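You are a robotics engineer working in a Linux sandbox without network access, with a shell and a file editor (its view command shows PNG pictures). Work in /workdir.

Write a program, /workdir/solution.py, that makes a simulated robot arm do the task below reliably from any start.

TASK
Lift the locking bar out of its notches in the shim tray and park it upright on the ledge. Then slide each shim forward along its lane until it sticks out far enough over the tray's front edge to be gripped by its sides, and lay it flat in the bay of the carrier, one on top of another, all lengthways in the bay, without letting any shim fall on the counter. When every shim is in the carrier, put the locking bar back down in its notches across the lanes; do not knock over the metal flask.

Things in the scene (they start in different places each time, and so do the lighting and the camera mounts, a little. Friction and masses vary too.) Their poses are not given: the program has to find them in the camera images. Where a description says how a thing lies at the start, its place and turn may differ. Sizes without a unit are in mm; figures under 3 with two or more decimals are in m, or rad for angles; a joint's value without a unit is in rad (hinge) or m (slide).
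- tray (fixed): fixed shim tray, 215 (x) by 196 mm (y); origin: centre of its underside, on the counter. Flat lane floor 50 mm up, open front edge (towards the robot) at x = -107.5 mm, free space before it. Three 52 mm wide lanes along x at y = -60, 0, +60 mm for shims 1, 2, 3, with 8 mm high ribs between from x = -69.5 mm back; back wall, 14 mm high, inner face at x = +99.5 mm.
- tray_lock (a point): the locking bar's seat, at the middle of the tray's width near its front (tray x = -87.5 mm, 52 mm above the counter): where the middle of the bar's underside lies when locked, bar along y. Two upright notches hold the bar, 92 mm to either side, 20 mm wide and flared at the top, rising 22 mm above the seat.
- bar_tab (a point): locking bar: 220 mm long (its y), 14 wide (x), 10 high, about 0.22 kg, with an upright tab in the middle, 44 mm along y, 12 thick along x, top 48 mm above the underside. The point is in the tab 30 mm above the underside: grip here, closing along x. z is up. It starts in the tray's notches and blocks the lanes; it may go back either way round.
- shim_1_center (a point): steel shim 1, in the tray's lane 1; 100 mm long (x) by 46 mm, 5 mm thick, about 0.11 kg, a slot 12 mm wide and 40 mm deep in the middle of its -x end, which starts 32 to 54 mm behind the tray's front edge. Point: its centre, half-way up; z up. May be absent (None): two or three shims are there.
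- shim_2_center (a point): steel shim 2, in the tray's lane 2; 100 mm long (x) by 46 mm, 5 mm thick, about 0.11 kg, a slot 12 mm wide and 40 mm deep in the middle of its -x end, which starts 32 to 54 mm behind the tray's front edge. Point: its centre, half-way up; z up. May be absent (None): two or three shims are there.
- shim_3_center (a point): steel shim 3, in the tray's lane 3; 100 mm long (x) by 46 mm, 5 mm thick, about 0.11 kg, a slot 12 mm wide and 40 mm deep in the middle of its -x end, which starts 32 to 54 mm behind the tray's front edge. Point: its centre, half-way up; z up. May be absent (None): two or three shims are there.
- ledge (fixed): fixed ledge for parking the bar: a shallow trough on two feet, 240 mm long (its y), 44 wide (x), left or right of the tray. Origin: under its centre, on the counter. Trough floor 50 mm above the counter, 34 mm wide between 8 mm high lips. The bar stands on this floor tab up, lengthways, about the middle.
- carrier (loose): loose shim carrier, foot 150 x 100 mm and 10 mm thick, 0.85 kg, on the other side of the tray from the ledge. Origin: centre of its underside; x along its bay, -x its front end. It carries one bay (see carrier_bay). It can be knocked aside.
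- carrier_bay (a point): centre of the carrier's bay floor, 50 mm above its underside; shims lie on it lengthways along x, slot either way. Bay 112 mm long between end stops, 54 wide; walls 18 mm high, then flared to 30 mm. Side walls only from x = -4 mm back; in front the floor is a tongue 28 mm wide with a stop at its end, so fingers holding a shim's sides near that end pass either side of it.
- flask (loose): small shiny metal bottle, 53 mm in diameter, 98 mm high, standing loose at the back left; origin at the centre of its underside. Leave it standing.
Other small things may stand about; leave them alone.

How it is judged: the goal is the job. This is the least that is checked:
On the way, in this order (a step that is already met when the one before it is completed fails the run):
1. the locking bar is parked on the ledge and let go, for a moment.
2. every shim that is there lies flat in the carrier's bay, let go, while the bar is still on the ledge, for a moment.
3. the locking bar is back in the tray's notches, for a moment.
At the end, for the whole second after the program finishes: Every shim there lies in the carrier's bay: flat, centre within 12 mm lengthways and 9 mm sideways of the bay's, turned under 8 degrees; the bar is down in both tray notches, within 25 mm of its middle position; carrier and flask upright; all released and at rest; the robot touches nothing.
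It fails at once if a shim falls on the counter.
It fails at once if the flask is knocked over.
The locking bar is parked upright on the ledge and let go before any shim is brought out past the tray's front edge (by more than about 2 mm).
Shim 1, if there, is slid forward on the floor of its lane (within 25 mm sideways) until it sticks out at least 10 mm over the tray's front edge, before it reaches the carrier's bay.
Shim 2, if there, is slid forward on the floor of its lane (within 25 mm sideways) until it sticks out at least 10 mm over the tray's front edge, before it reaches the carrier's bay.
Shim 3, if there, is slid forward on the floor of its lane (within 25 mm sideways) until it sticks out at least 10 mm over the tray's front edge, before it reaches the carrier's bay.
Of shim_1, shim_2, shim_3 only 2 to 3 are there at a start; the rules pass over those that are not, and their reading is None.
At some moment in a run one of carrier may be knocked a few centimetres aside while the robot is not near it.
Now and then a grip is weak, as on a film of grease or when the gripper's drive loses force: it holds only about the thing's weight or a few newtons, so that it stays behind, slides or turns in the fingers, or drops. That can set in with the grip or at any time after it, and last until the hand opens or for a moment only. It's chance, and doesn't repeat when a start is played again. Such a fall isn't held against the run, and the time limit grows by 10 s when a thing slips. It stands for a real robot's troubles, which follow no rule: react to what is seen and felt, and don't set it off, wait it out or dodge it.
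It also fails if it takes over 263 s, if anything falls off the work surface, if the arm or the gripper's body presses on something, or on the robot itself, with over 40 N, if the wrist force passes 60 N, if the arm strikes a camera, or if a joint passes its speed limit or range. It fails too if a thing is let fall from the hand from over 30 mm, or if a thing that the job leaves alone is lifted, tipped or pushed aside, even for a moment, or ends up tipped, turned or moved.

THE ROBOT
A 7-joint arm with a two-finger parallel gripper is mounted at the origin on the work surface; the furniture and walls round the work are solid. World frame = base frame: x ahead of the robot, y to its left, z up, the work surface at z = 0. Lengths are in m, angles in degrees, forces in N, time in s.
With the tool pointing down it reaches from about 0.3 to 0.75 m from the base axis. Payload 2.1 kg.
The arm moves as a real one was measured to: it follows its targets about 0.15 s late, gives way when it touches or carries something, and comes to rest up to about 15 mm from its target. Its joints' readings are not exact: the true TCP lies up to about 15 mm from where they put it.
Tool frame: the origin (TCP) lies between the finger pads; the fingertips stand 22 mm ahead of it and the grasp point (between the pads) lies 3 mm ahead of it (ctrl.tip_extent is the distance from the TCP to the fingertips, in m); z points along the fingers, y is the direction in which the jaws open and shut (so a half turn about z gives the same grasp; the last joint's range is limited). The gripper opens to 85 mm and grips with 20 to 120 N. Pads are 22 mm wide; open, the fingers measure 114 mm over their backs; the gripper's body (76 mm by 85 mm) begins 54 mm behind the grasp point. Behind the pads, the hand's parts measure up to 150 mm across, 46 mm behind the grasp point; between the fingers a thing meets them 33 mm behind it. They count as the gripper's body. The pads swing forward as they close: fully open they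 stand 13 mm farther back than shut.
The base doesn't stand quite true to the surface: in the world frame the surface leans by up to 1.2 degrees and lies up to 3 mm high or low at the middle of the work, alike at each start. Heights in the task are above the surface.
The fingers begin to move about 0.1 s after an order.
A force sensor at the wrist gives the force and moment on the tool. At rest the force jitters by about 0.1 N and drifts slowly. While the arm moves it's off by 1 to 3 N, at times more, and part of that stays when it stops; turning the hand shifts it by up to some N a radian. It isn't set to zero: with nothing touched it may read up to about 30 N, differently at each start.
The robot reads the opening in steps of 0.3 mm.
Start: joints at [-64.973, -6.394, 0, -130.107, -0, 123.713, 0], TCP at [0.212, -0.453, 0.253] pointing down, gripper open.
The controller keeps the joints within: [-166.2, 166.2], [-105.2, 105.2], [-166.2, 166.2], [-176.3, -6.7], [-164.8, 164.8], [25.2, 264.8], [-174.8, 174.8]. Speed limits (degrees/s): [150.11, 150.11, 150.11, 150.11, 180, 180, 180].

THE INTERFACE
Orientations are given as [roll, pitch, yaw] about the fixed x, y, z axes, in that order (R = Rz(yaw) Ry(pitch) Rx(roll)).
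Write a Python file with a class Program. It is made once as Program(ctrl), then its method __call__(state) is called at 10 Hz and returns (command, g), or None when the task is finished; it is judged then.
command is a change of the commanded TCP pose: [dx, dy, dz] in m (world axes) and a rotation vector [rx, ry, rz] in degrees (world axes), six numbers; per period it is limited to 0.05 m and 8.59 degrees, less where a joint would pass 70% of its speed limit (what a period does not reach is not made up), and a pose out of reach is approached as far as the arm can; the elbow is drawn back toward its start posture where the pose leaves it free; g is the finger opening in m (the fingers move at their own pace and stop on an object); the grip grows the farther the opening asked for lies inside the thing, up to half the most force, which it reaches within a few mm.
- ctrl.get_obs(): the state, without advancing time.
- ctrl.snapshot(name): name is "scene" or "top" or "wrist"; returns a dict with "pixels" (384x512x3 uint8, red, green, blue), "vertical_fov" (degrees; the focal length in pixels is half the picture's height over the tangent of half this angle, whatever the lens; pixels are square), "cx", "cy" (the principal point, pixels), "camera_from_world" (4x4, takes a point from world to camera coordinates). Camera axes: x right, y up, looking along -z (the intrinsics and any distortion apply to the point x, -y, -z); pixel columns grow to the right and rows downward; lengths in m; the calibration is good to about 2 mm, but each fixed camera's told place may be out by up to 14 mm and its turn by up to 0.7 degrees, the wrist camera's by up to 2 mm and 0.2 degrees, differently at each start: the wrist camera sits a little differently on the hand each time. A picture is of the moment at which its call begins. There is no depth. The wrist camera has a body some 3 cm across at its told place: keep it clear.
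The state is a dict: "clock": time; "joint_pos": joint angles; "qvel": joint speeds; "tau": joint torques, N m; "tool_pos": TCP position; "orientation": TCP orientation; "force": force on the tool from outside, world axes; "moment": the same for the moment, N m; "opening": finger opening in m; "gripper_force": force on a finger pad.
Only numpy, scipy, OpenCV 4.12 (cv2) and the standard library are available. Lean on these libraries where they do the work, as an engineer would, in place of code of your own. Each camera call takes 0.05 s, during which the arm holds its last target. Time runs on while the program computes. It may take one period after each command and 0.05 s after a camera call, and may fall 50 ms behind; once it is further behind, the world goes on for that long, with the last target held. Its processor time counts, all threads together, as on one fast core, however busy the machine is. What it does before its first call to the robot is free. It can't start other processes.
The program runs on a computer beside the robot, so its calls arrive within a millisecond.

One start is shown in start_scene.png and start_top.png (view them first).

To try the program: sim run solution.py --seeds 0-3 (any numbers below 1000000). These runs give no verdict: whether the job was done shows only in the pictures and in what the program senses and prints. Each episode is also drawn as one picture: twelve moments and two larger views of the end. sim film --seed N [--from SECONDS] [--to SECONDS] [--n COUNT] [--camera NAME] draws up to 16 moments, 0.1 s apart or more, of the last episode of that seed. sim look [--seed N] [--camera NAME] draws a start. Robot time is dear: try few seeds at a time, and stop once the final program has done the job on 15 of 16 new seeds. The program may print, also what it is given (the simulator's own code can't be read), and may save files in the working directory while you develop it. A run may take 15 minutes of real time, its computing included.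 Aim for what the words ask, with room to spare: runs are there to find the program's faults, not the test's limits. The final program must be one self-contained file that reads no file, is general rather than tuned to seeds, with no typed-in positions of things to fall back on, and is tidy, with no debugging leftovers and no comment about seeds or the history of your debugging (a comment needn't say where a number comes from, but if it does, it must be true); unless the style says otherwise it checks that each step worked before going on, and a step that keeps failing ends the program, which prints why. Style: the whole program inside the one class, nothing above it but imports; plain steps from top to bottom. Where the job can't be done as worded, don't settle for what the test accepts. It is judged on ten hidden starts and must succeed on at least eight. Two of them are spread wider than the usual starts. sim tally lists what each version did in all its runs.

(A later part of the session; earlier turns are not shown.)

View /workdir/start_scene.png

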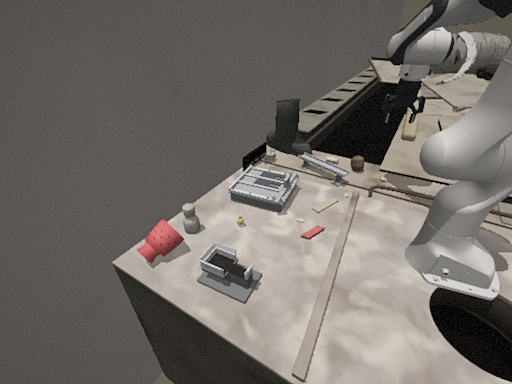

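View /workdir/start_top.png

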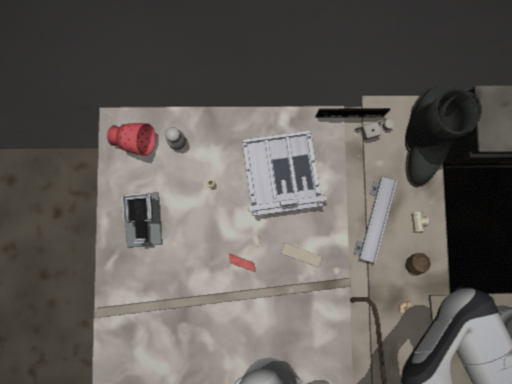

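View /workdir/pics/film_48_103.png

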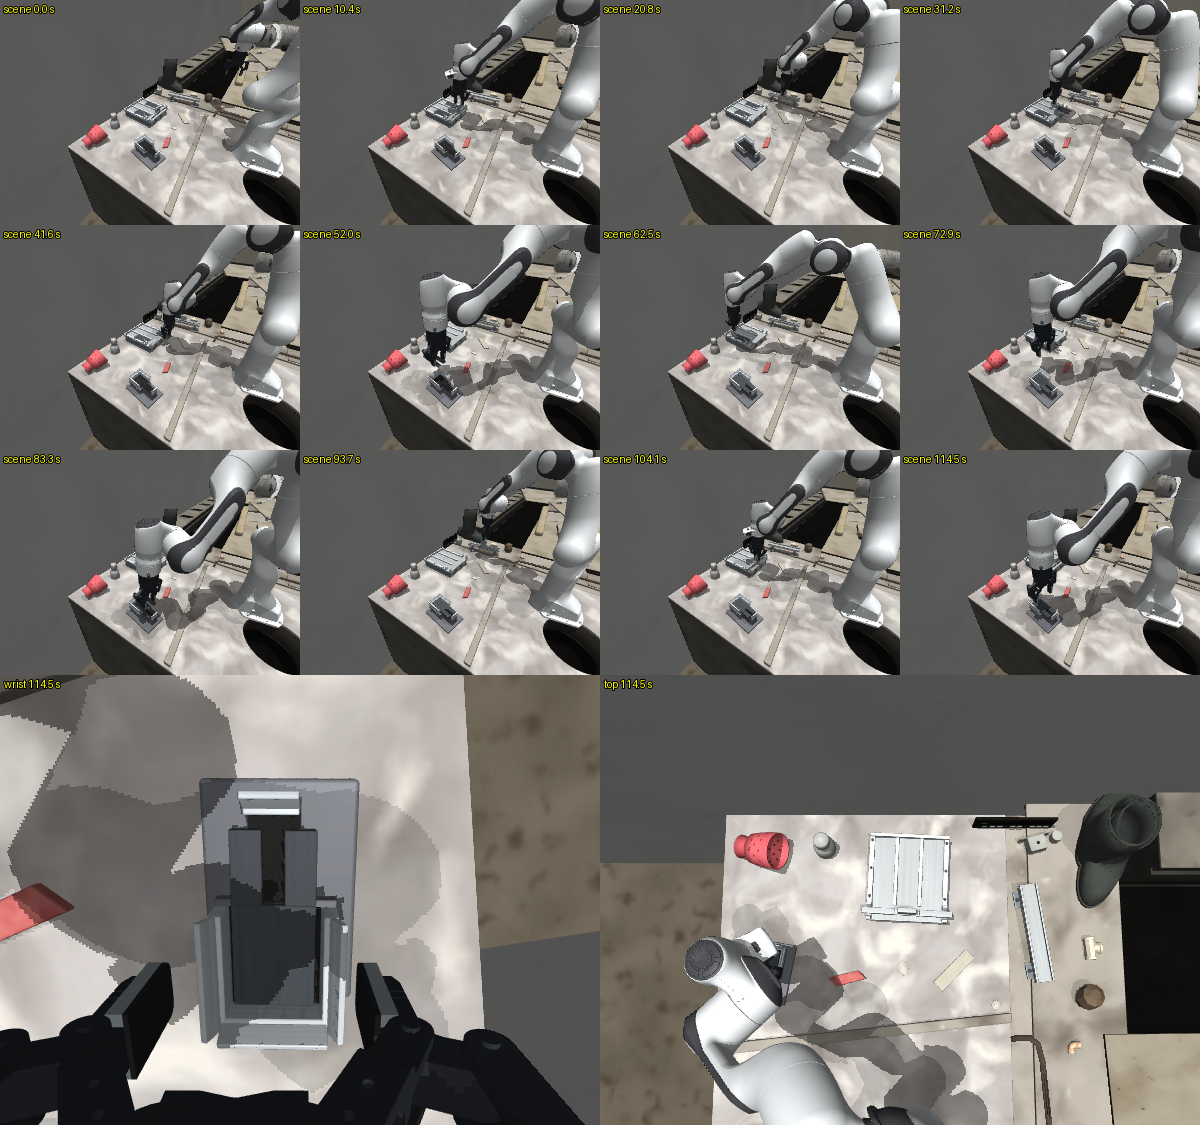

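```bash
cd /workdir && sim run solution.py --seeds 108-115; sim tally | tail -1; python3 - <<'E'
import cv2,glob,numpy as np
for k,seeds in enumerate((range(100,108),range(108,116))):
    r=[]
    for s in seeds:
        im=cv2.imread(sorted(glob.glob('pics/film_*_%d.png'%s))[-1])[675:]
        im=np.hstack([im[:,100:500],im[:,660:1120]]).copy();cv2.putText(im,str(s),(10,40),0,1,(0,255,255),2);r.append(im)
    cv2.imwrite('e%d.png'%k,np.vstack([np.hstack(r[i:i+2]) for i in range(0,8,2)]))
E
```

```text
seed 108: ran (122.38 s, 3.23 s of it while the program computed)
  peaks (forces smoothed over 0.04 s; joint_speed as a share of its limit): {'wrist_N': 9.58, 'joint_speed': 0.37}
  printed:
    93 s, trying to put the bar back: the bar slid in the fingers
    Done at 121 s: 2 shims stacked, bar back in its notches
seed 109: ran (103.54 s, 2.44 s of it while the program computed)
  peaks (forces smoothed over 0.04 s; joint_speed as a share of its limit): {'wrist_N': 4.86, 'joint_speed': 0.37}
  printed:
    Done at 102 s: 2 shims stacked, bar back in its notches
seed 110: ran (132.37 s, 3.17 s of it while the program computed)
  peaks (forces smoothed over 0.04 s; joint_speed as a share of its limit): {'wrist_N': 6.01, 'joint_speed': 0.42}
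  printed:
    Done at 131 s: 3 shims stacked, bar back in its notches
seed 111: ran (111.48 s, 2.98 s of it while the program computed)
  peaks (forces smoothed over 0.04 s; joint_speed as a share of its limit): {'wrist_N': 5.45, 'joint_speed': 0.37}
  printed:
    Done at 110 s: 2 shims stacked, bar back in its notches
seed 112: ran (138.38 s, 4.08 s of it while the program computed)
  peaks (forces smoothed over 0.04 s; joint_speed as a share of its limit): {'wrist_N': 5.8, 'joint_speed': 0.37}
  printed:
    Done at 137 s: 3 shims stacked, bar back in its notches
seed 113: ran (103.87 s, 2.42 s of it while the program computed)
  peaks (forces smoothed over 0.04 s; joint_speed as a share of its limit): {'wrist_N': 8.28, 'joint_speed': 0.38}
  printed:
    Done at 103 s: 2 shims stacked, bar back in its notches
seed 114: ran (155.32 s, 5.92 s of it while the program computed)
  peaks (forces smoothed over 0.04 s; joint_speed as a share of its limit): {'wrist_N': 5.93, 'joint_speed': 0.44}
  printed:
    Done at 154 s: 3 shims stacked, bar back in its notches
seed 115: ran (138.84 s, 3.09 s of it while the program computed)
  peaks (forces smoothed over 0.04 s; joint_speed as a share of its limit): {'wrist_N': 6.26, 'joint_speed': 0.37}
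  printed:
    Done at 137 s: 3 shims stacked, bar back in its notches
seed 108 drawn, picture: /workdir/pics/film_56_108.png
seed 109 drawn, picture: /workdir/pics/film_56_109.png
seed 110 drawn, picture: /workdir/pics/film_56_110.png
seed 111 drawn, picture: /workdir/pics/film_56_111.png
seed 112 drawn, picture: /workdir/pics/film_56_112.png
seed 113 drawn, picture: /workdir/pics/film_56_113.png
seed 114 drawn, picture: /workdir/pics/film_56_114.png
seed 115 drawn, picture: /workdir/pics/film_56_115.png
8 run
version 13, solution.py as it stands: 16 runs, on seeds 100-115; peak wrist force 14 N, highest fall 0 mm, largest shift of a thing to be left alone 0 mm
```

View /workdir/e0.png

View /workdir/e1.png

```bash
cd /workdir && sim film --seed 108 --from 84 --to 114 --n 16 --camera wrist
```

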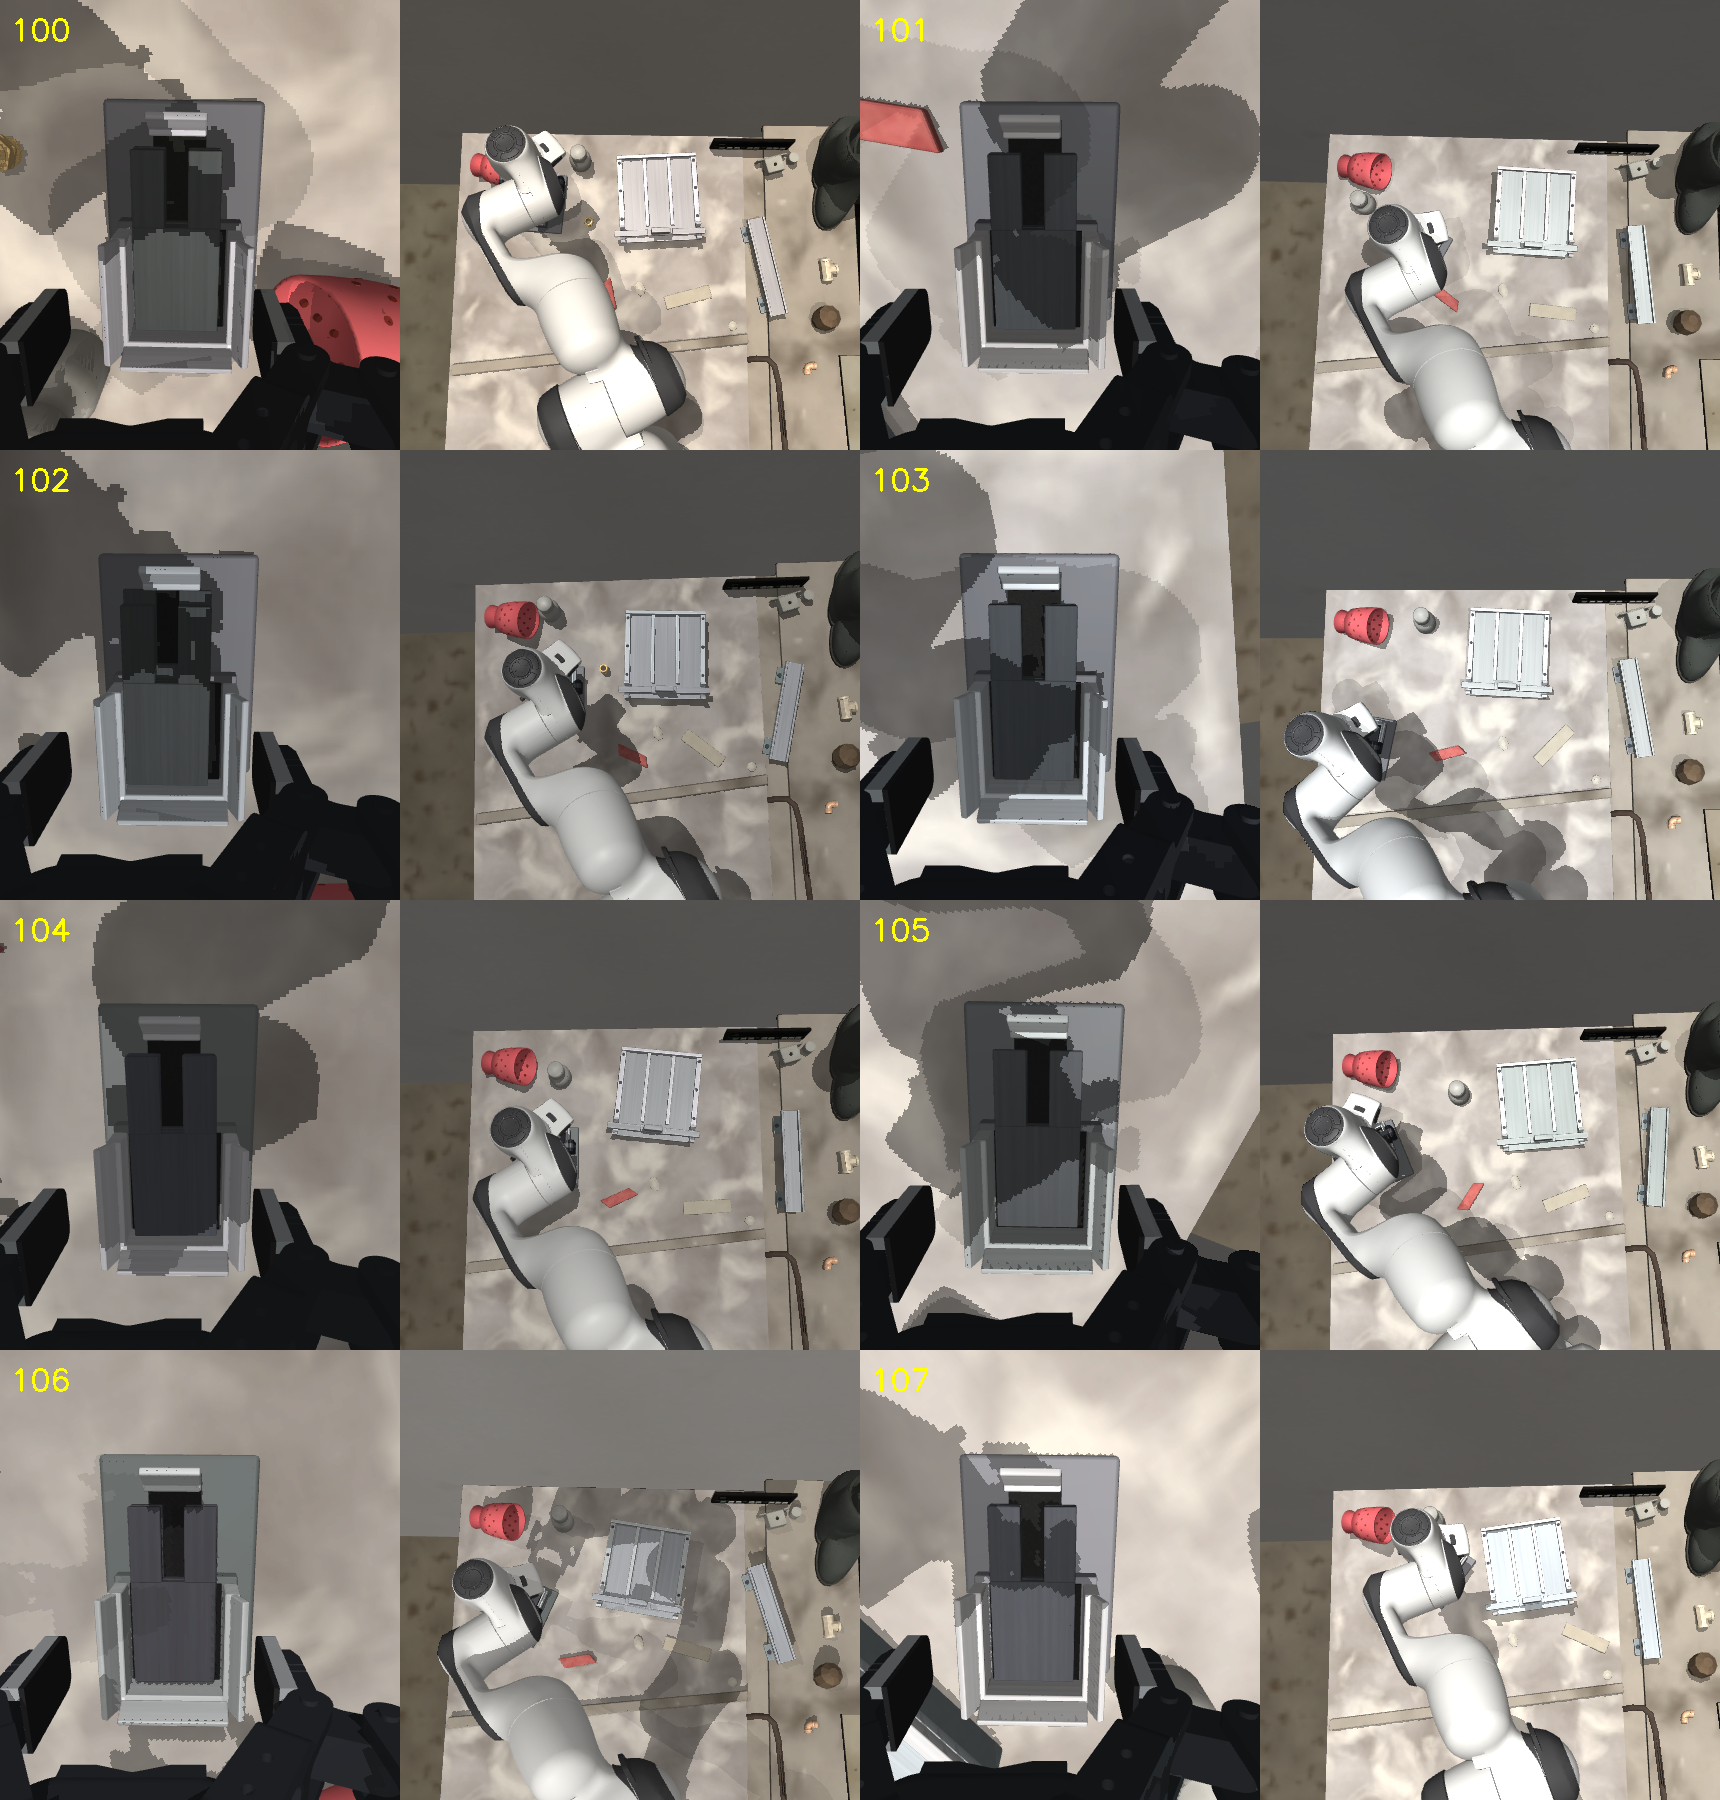

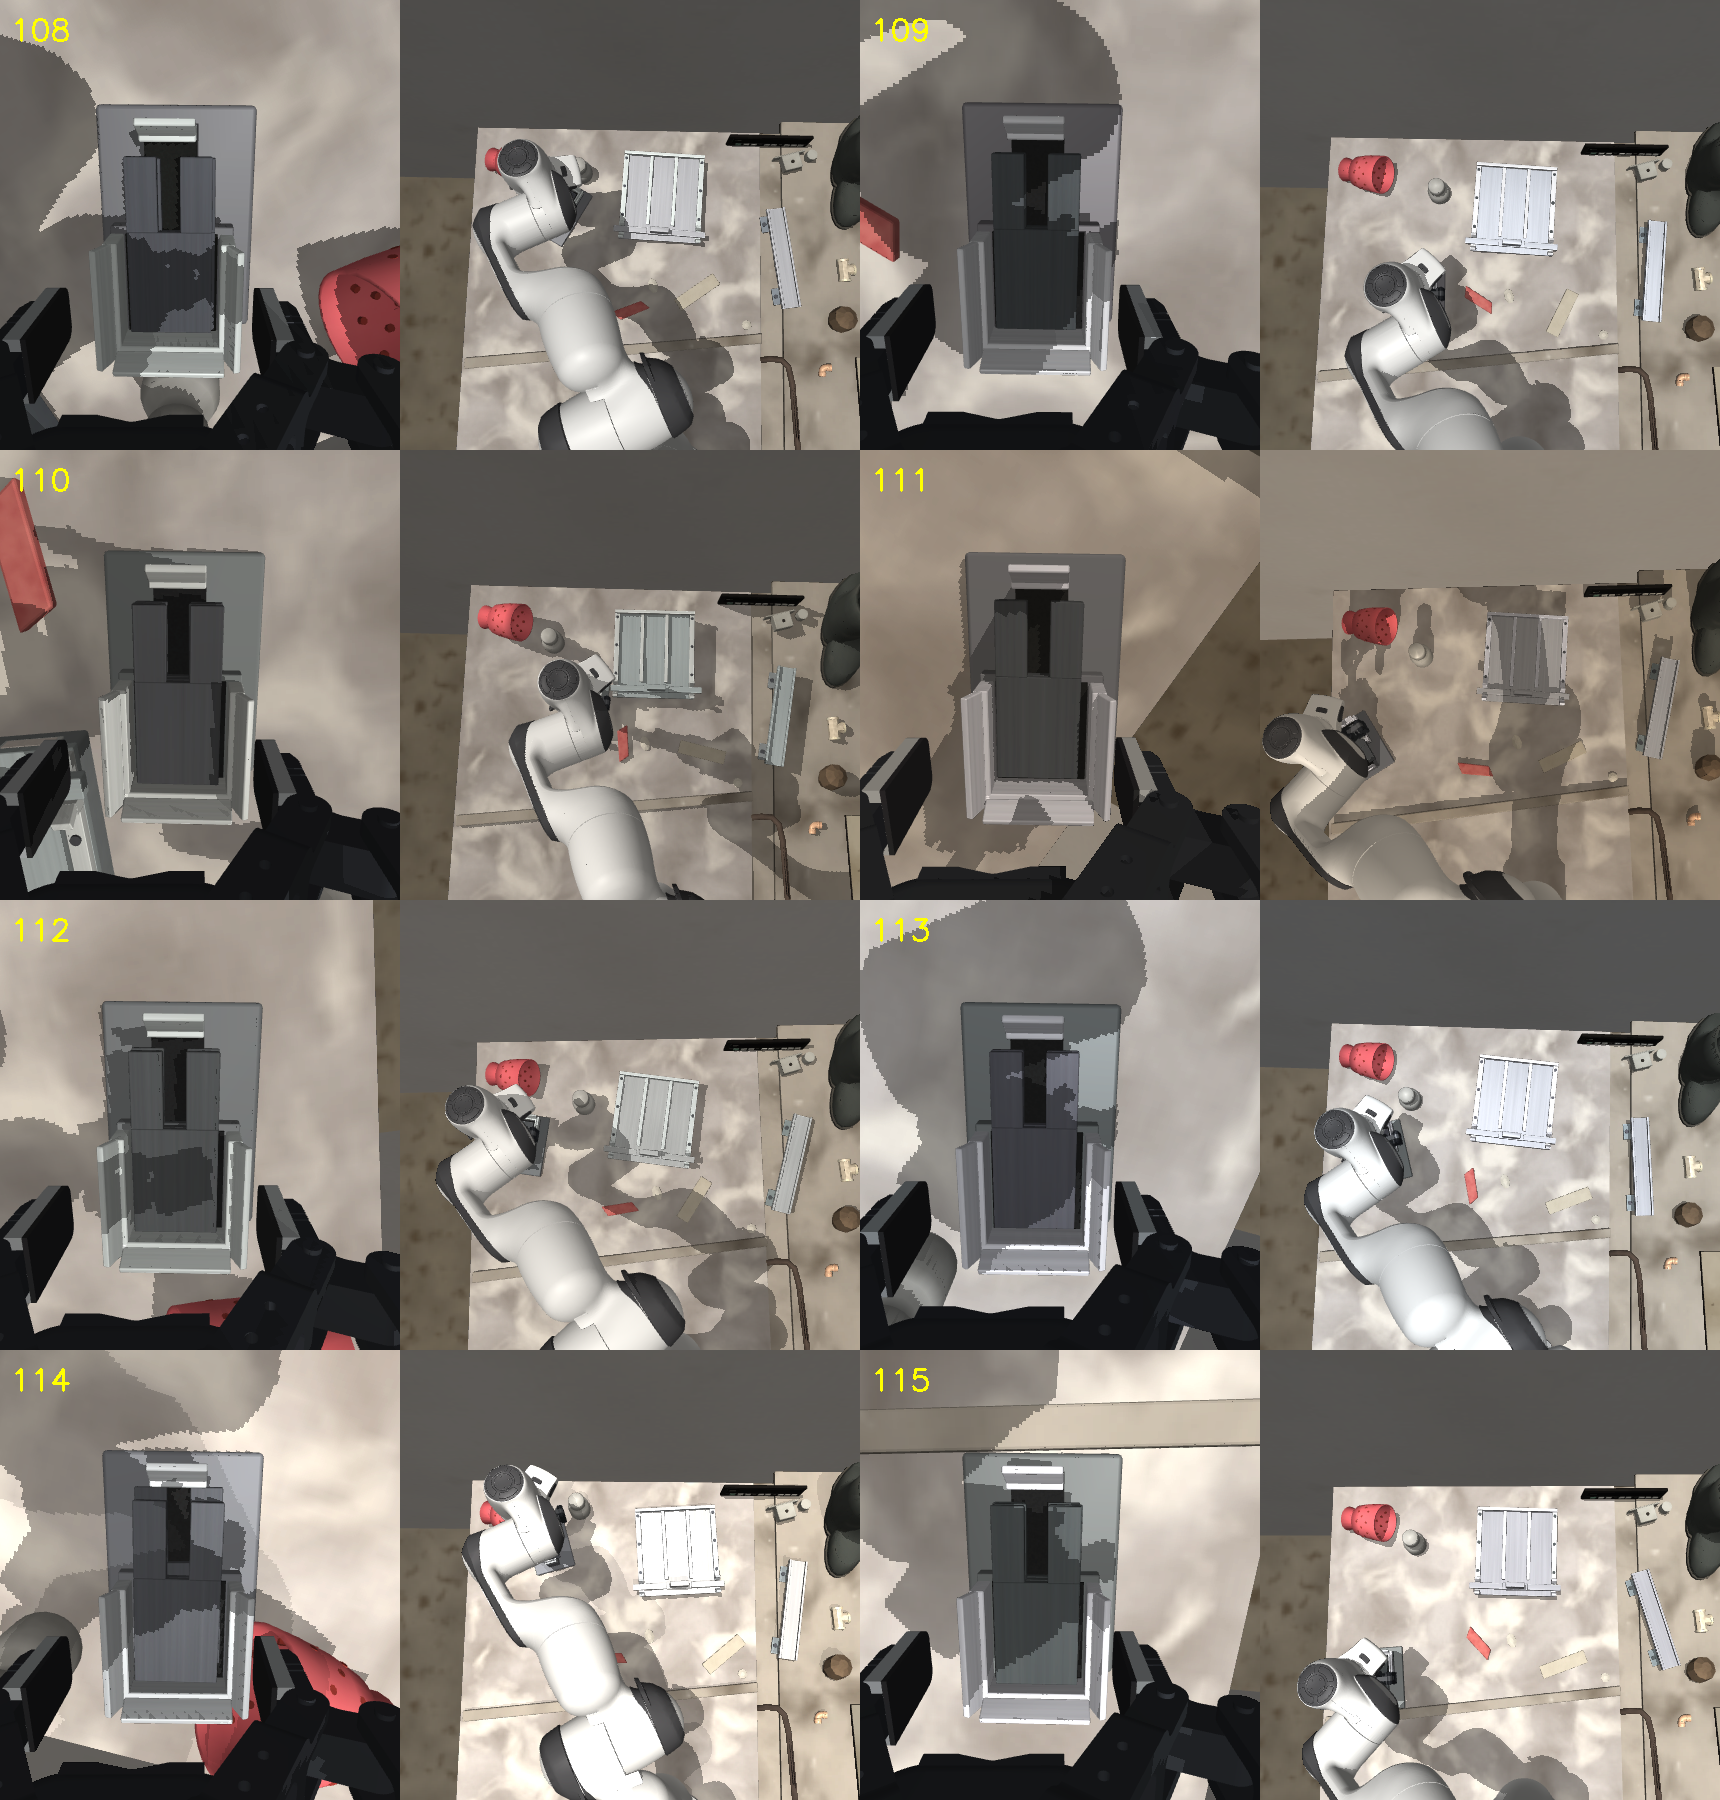

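```text
picture: /workdir/pics/part_8_108.png
```

View /workdir/pics/part_8_108.png

```bash
cd /workdir && python3 - <<'E'
import cv2,glob,numpy as np
r=[cv2.imread(sorted(glob.glob('pics/film_*_%d.png'%s))[-1]) for s in (107,108,114)]
cv2.imwrite('m.png',cv2.resize(np.vstack([np.hstack([i[:225,:300],i[450:675,600:]]) for i in r]),None,fx=2,fy=2))
E
sim tally | tail -4; sed -n 1,22p solution.py
```

View /workdir/m.png

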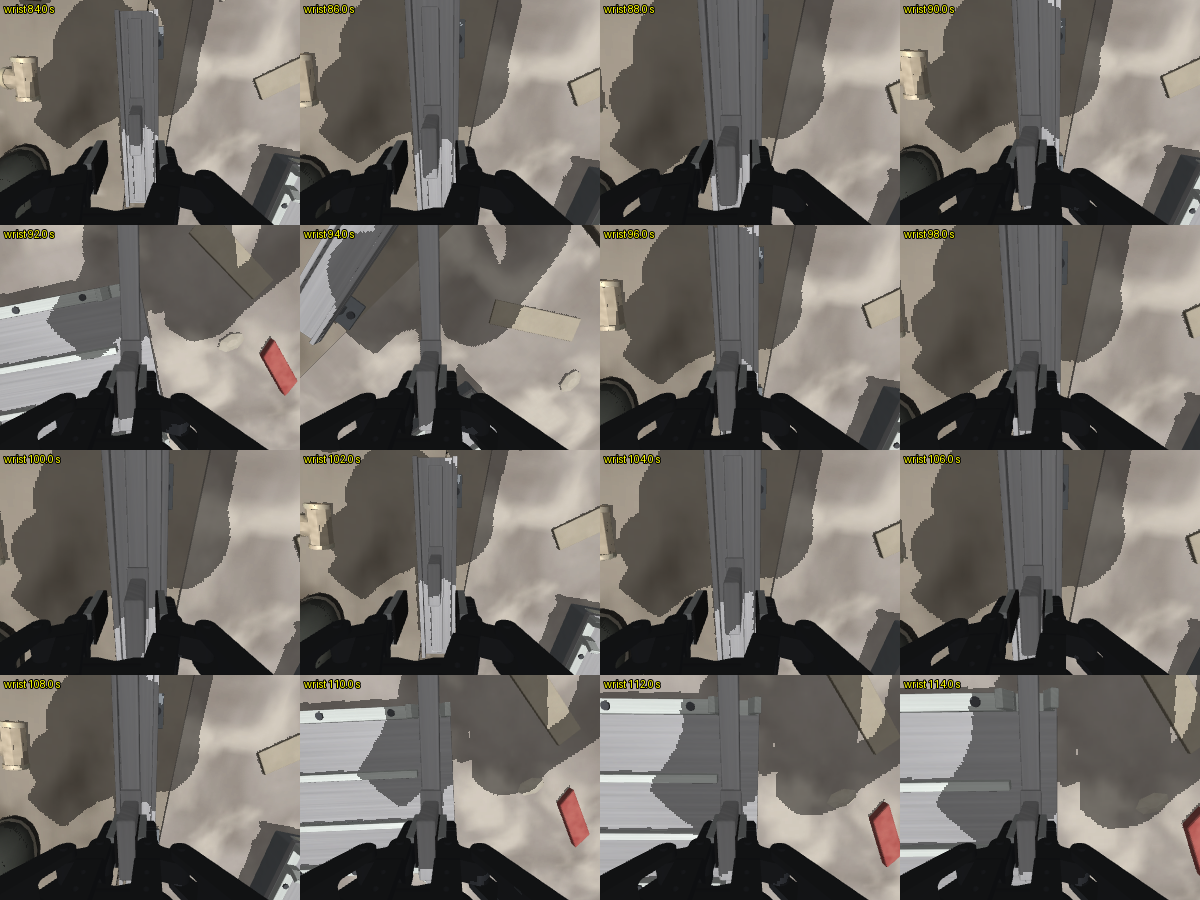

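```text
version 10, dev/run.py: 4 runs, on seeds 4,6,9,12; peak wrist force 30 N, highest fall 33 mm, largest shift of a thing to be left alone 178 mm
version 11, dev/run.py: 4 runs, on seeds 4,6,9,12; peak wrist force 26 N, highest fall 26 mm, largest shift of a thing to be left alone 64 mm
version 12, dev/run.py: 4 runs, on seeds 4,13,16-17; peak wrist force 7 N, highest fall 0 mm, largest shift of a thing to be left alone 74 mm
version 13, solution.py as it stands: 16 runs, on seeds 100-115; peak wrist force 14 N, highest fall 0 mm, largest shift of a thing to be left alone 0 mm
import itertools

import cv2
import numpy as np
from scipy.spatial.transform import Rotation


class Program:
    """Parks the locking bar, stacks the shims in the carrier and puts the bar back.

    Things are found by fitting models of their edges: roughly in the top camera, then closely
    in the wrist camera, whose fits share the error of the joint readings and so cancel it.
    Heights are finished by touch. The steps are generators that yield one command per period.
    A step that goes wrong raises InterruptedError and is tried again; RuntimeError ends the run.

    Poses are 4x4 matrices in m. The hand's frame is the tool's turned over, so that its z points
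    up when the fingers point down. Edge models and boxes are written in mm.
    """

    TRIES = 7
    LANES = (-0.06, 0.0, 0.06)
    FLOOR = 0.05                    # height of the floors of the lanes, the ledge and the bay
```

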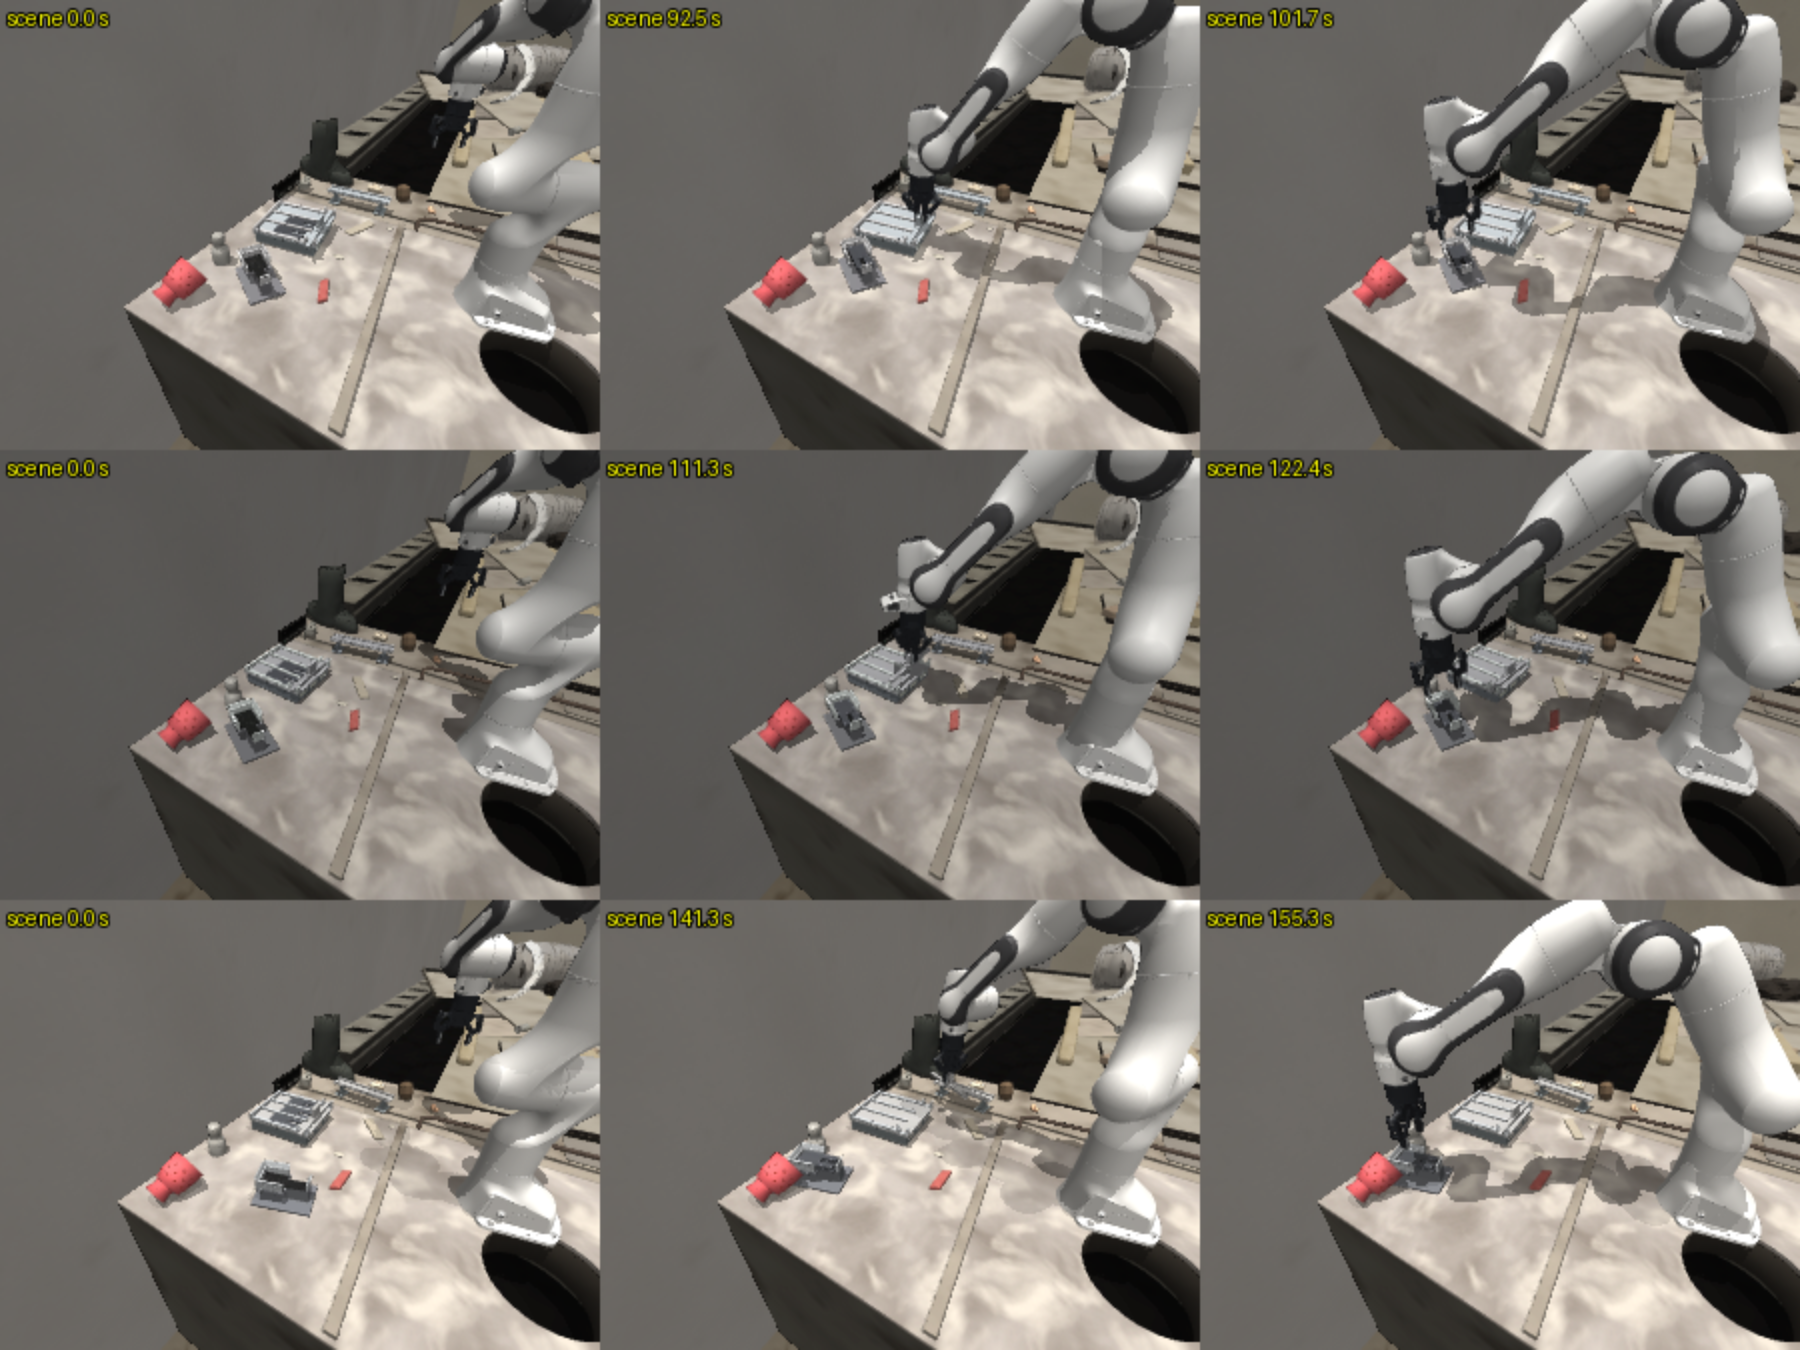

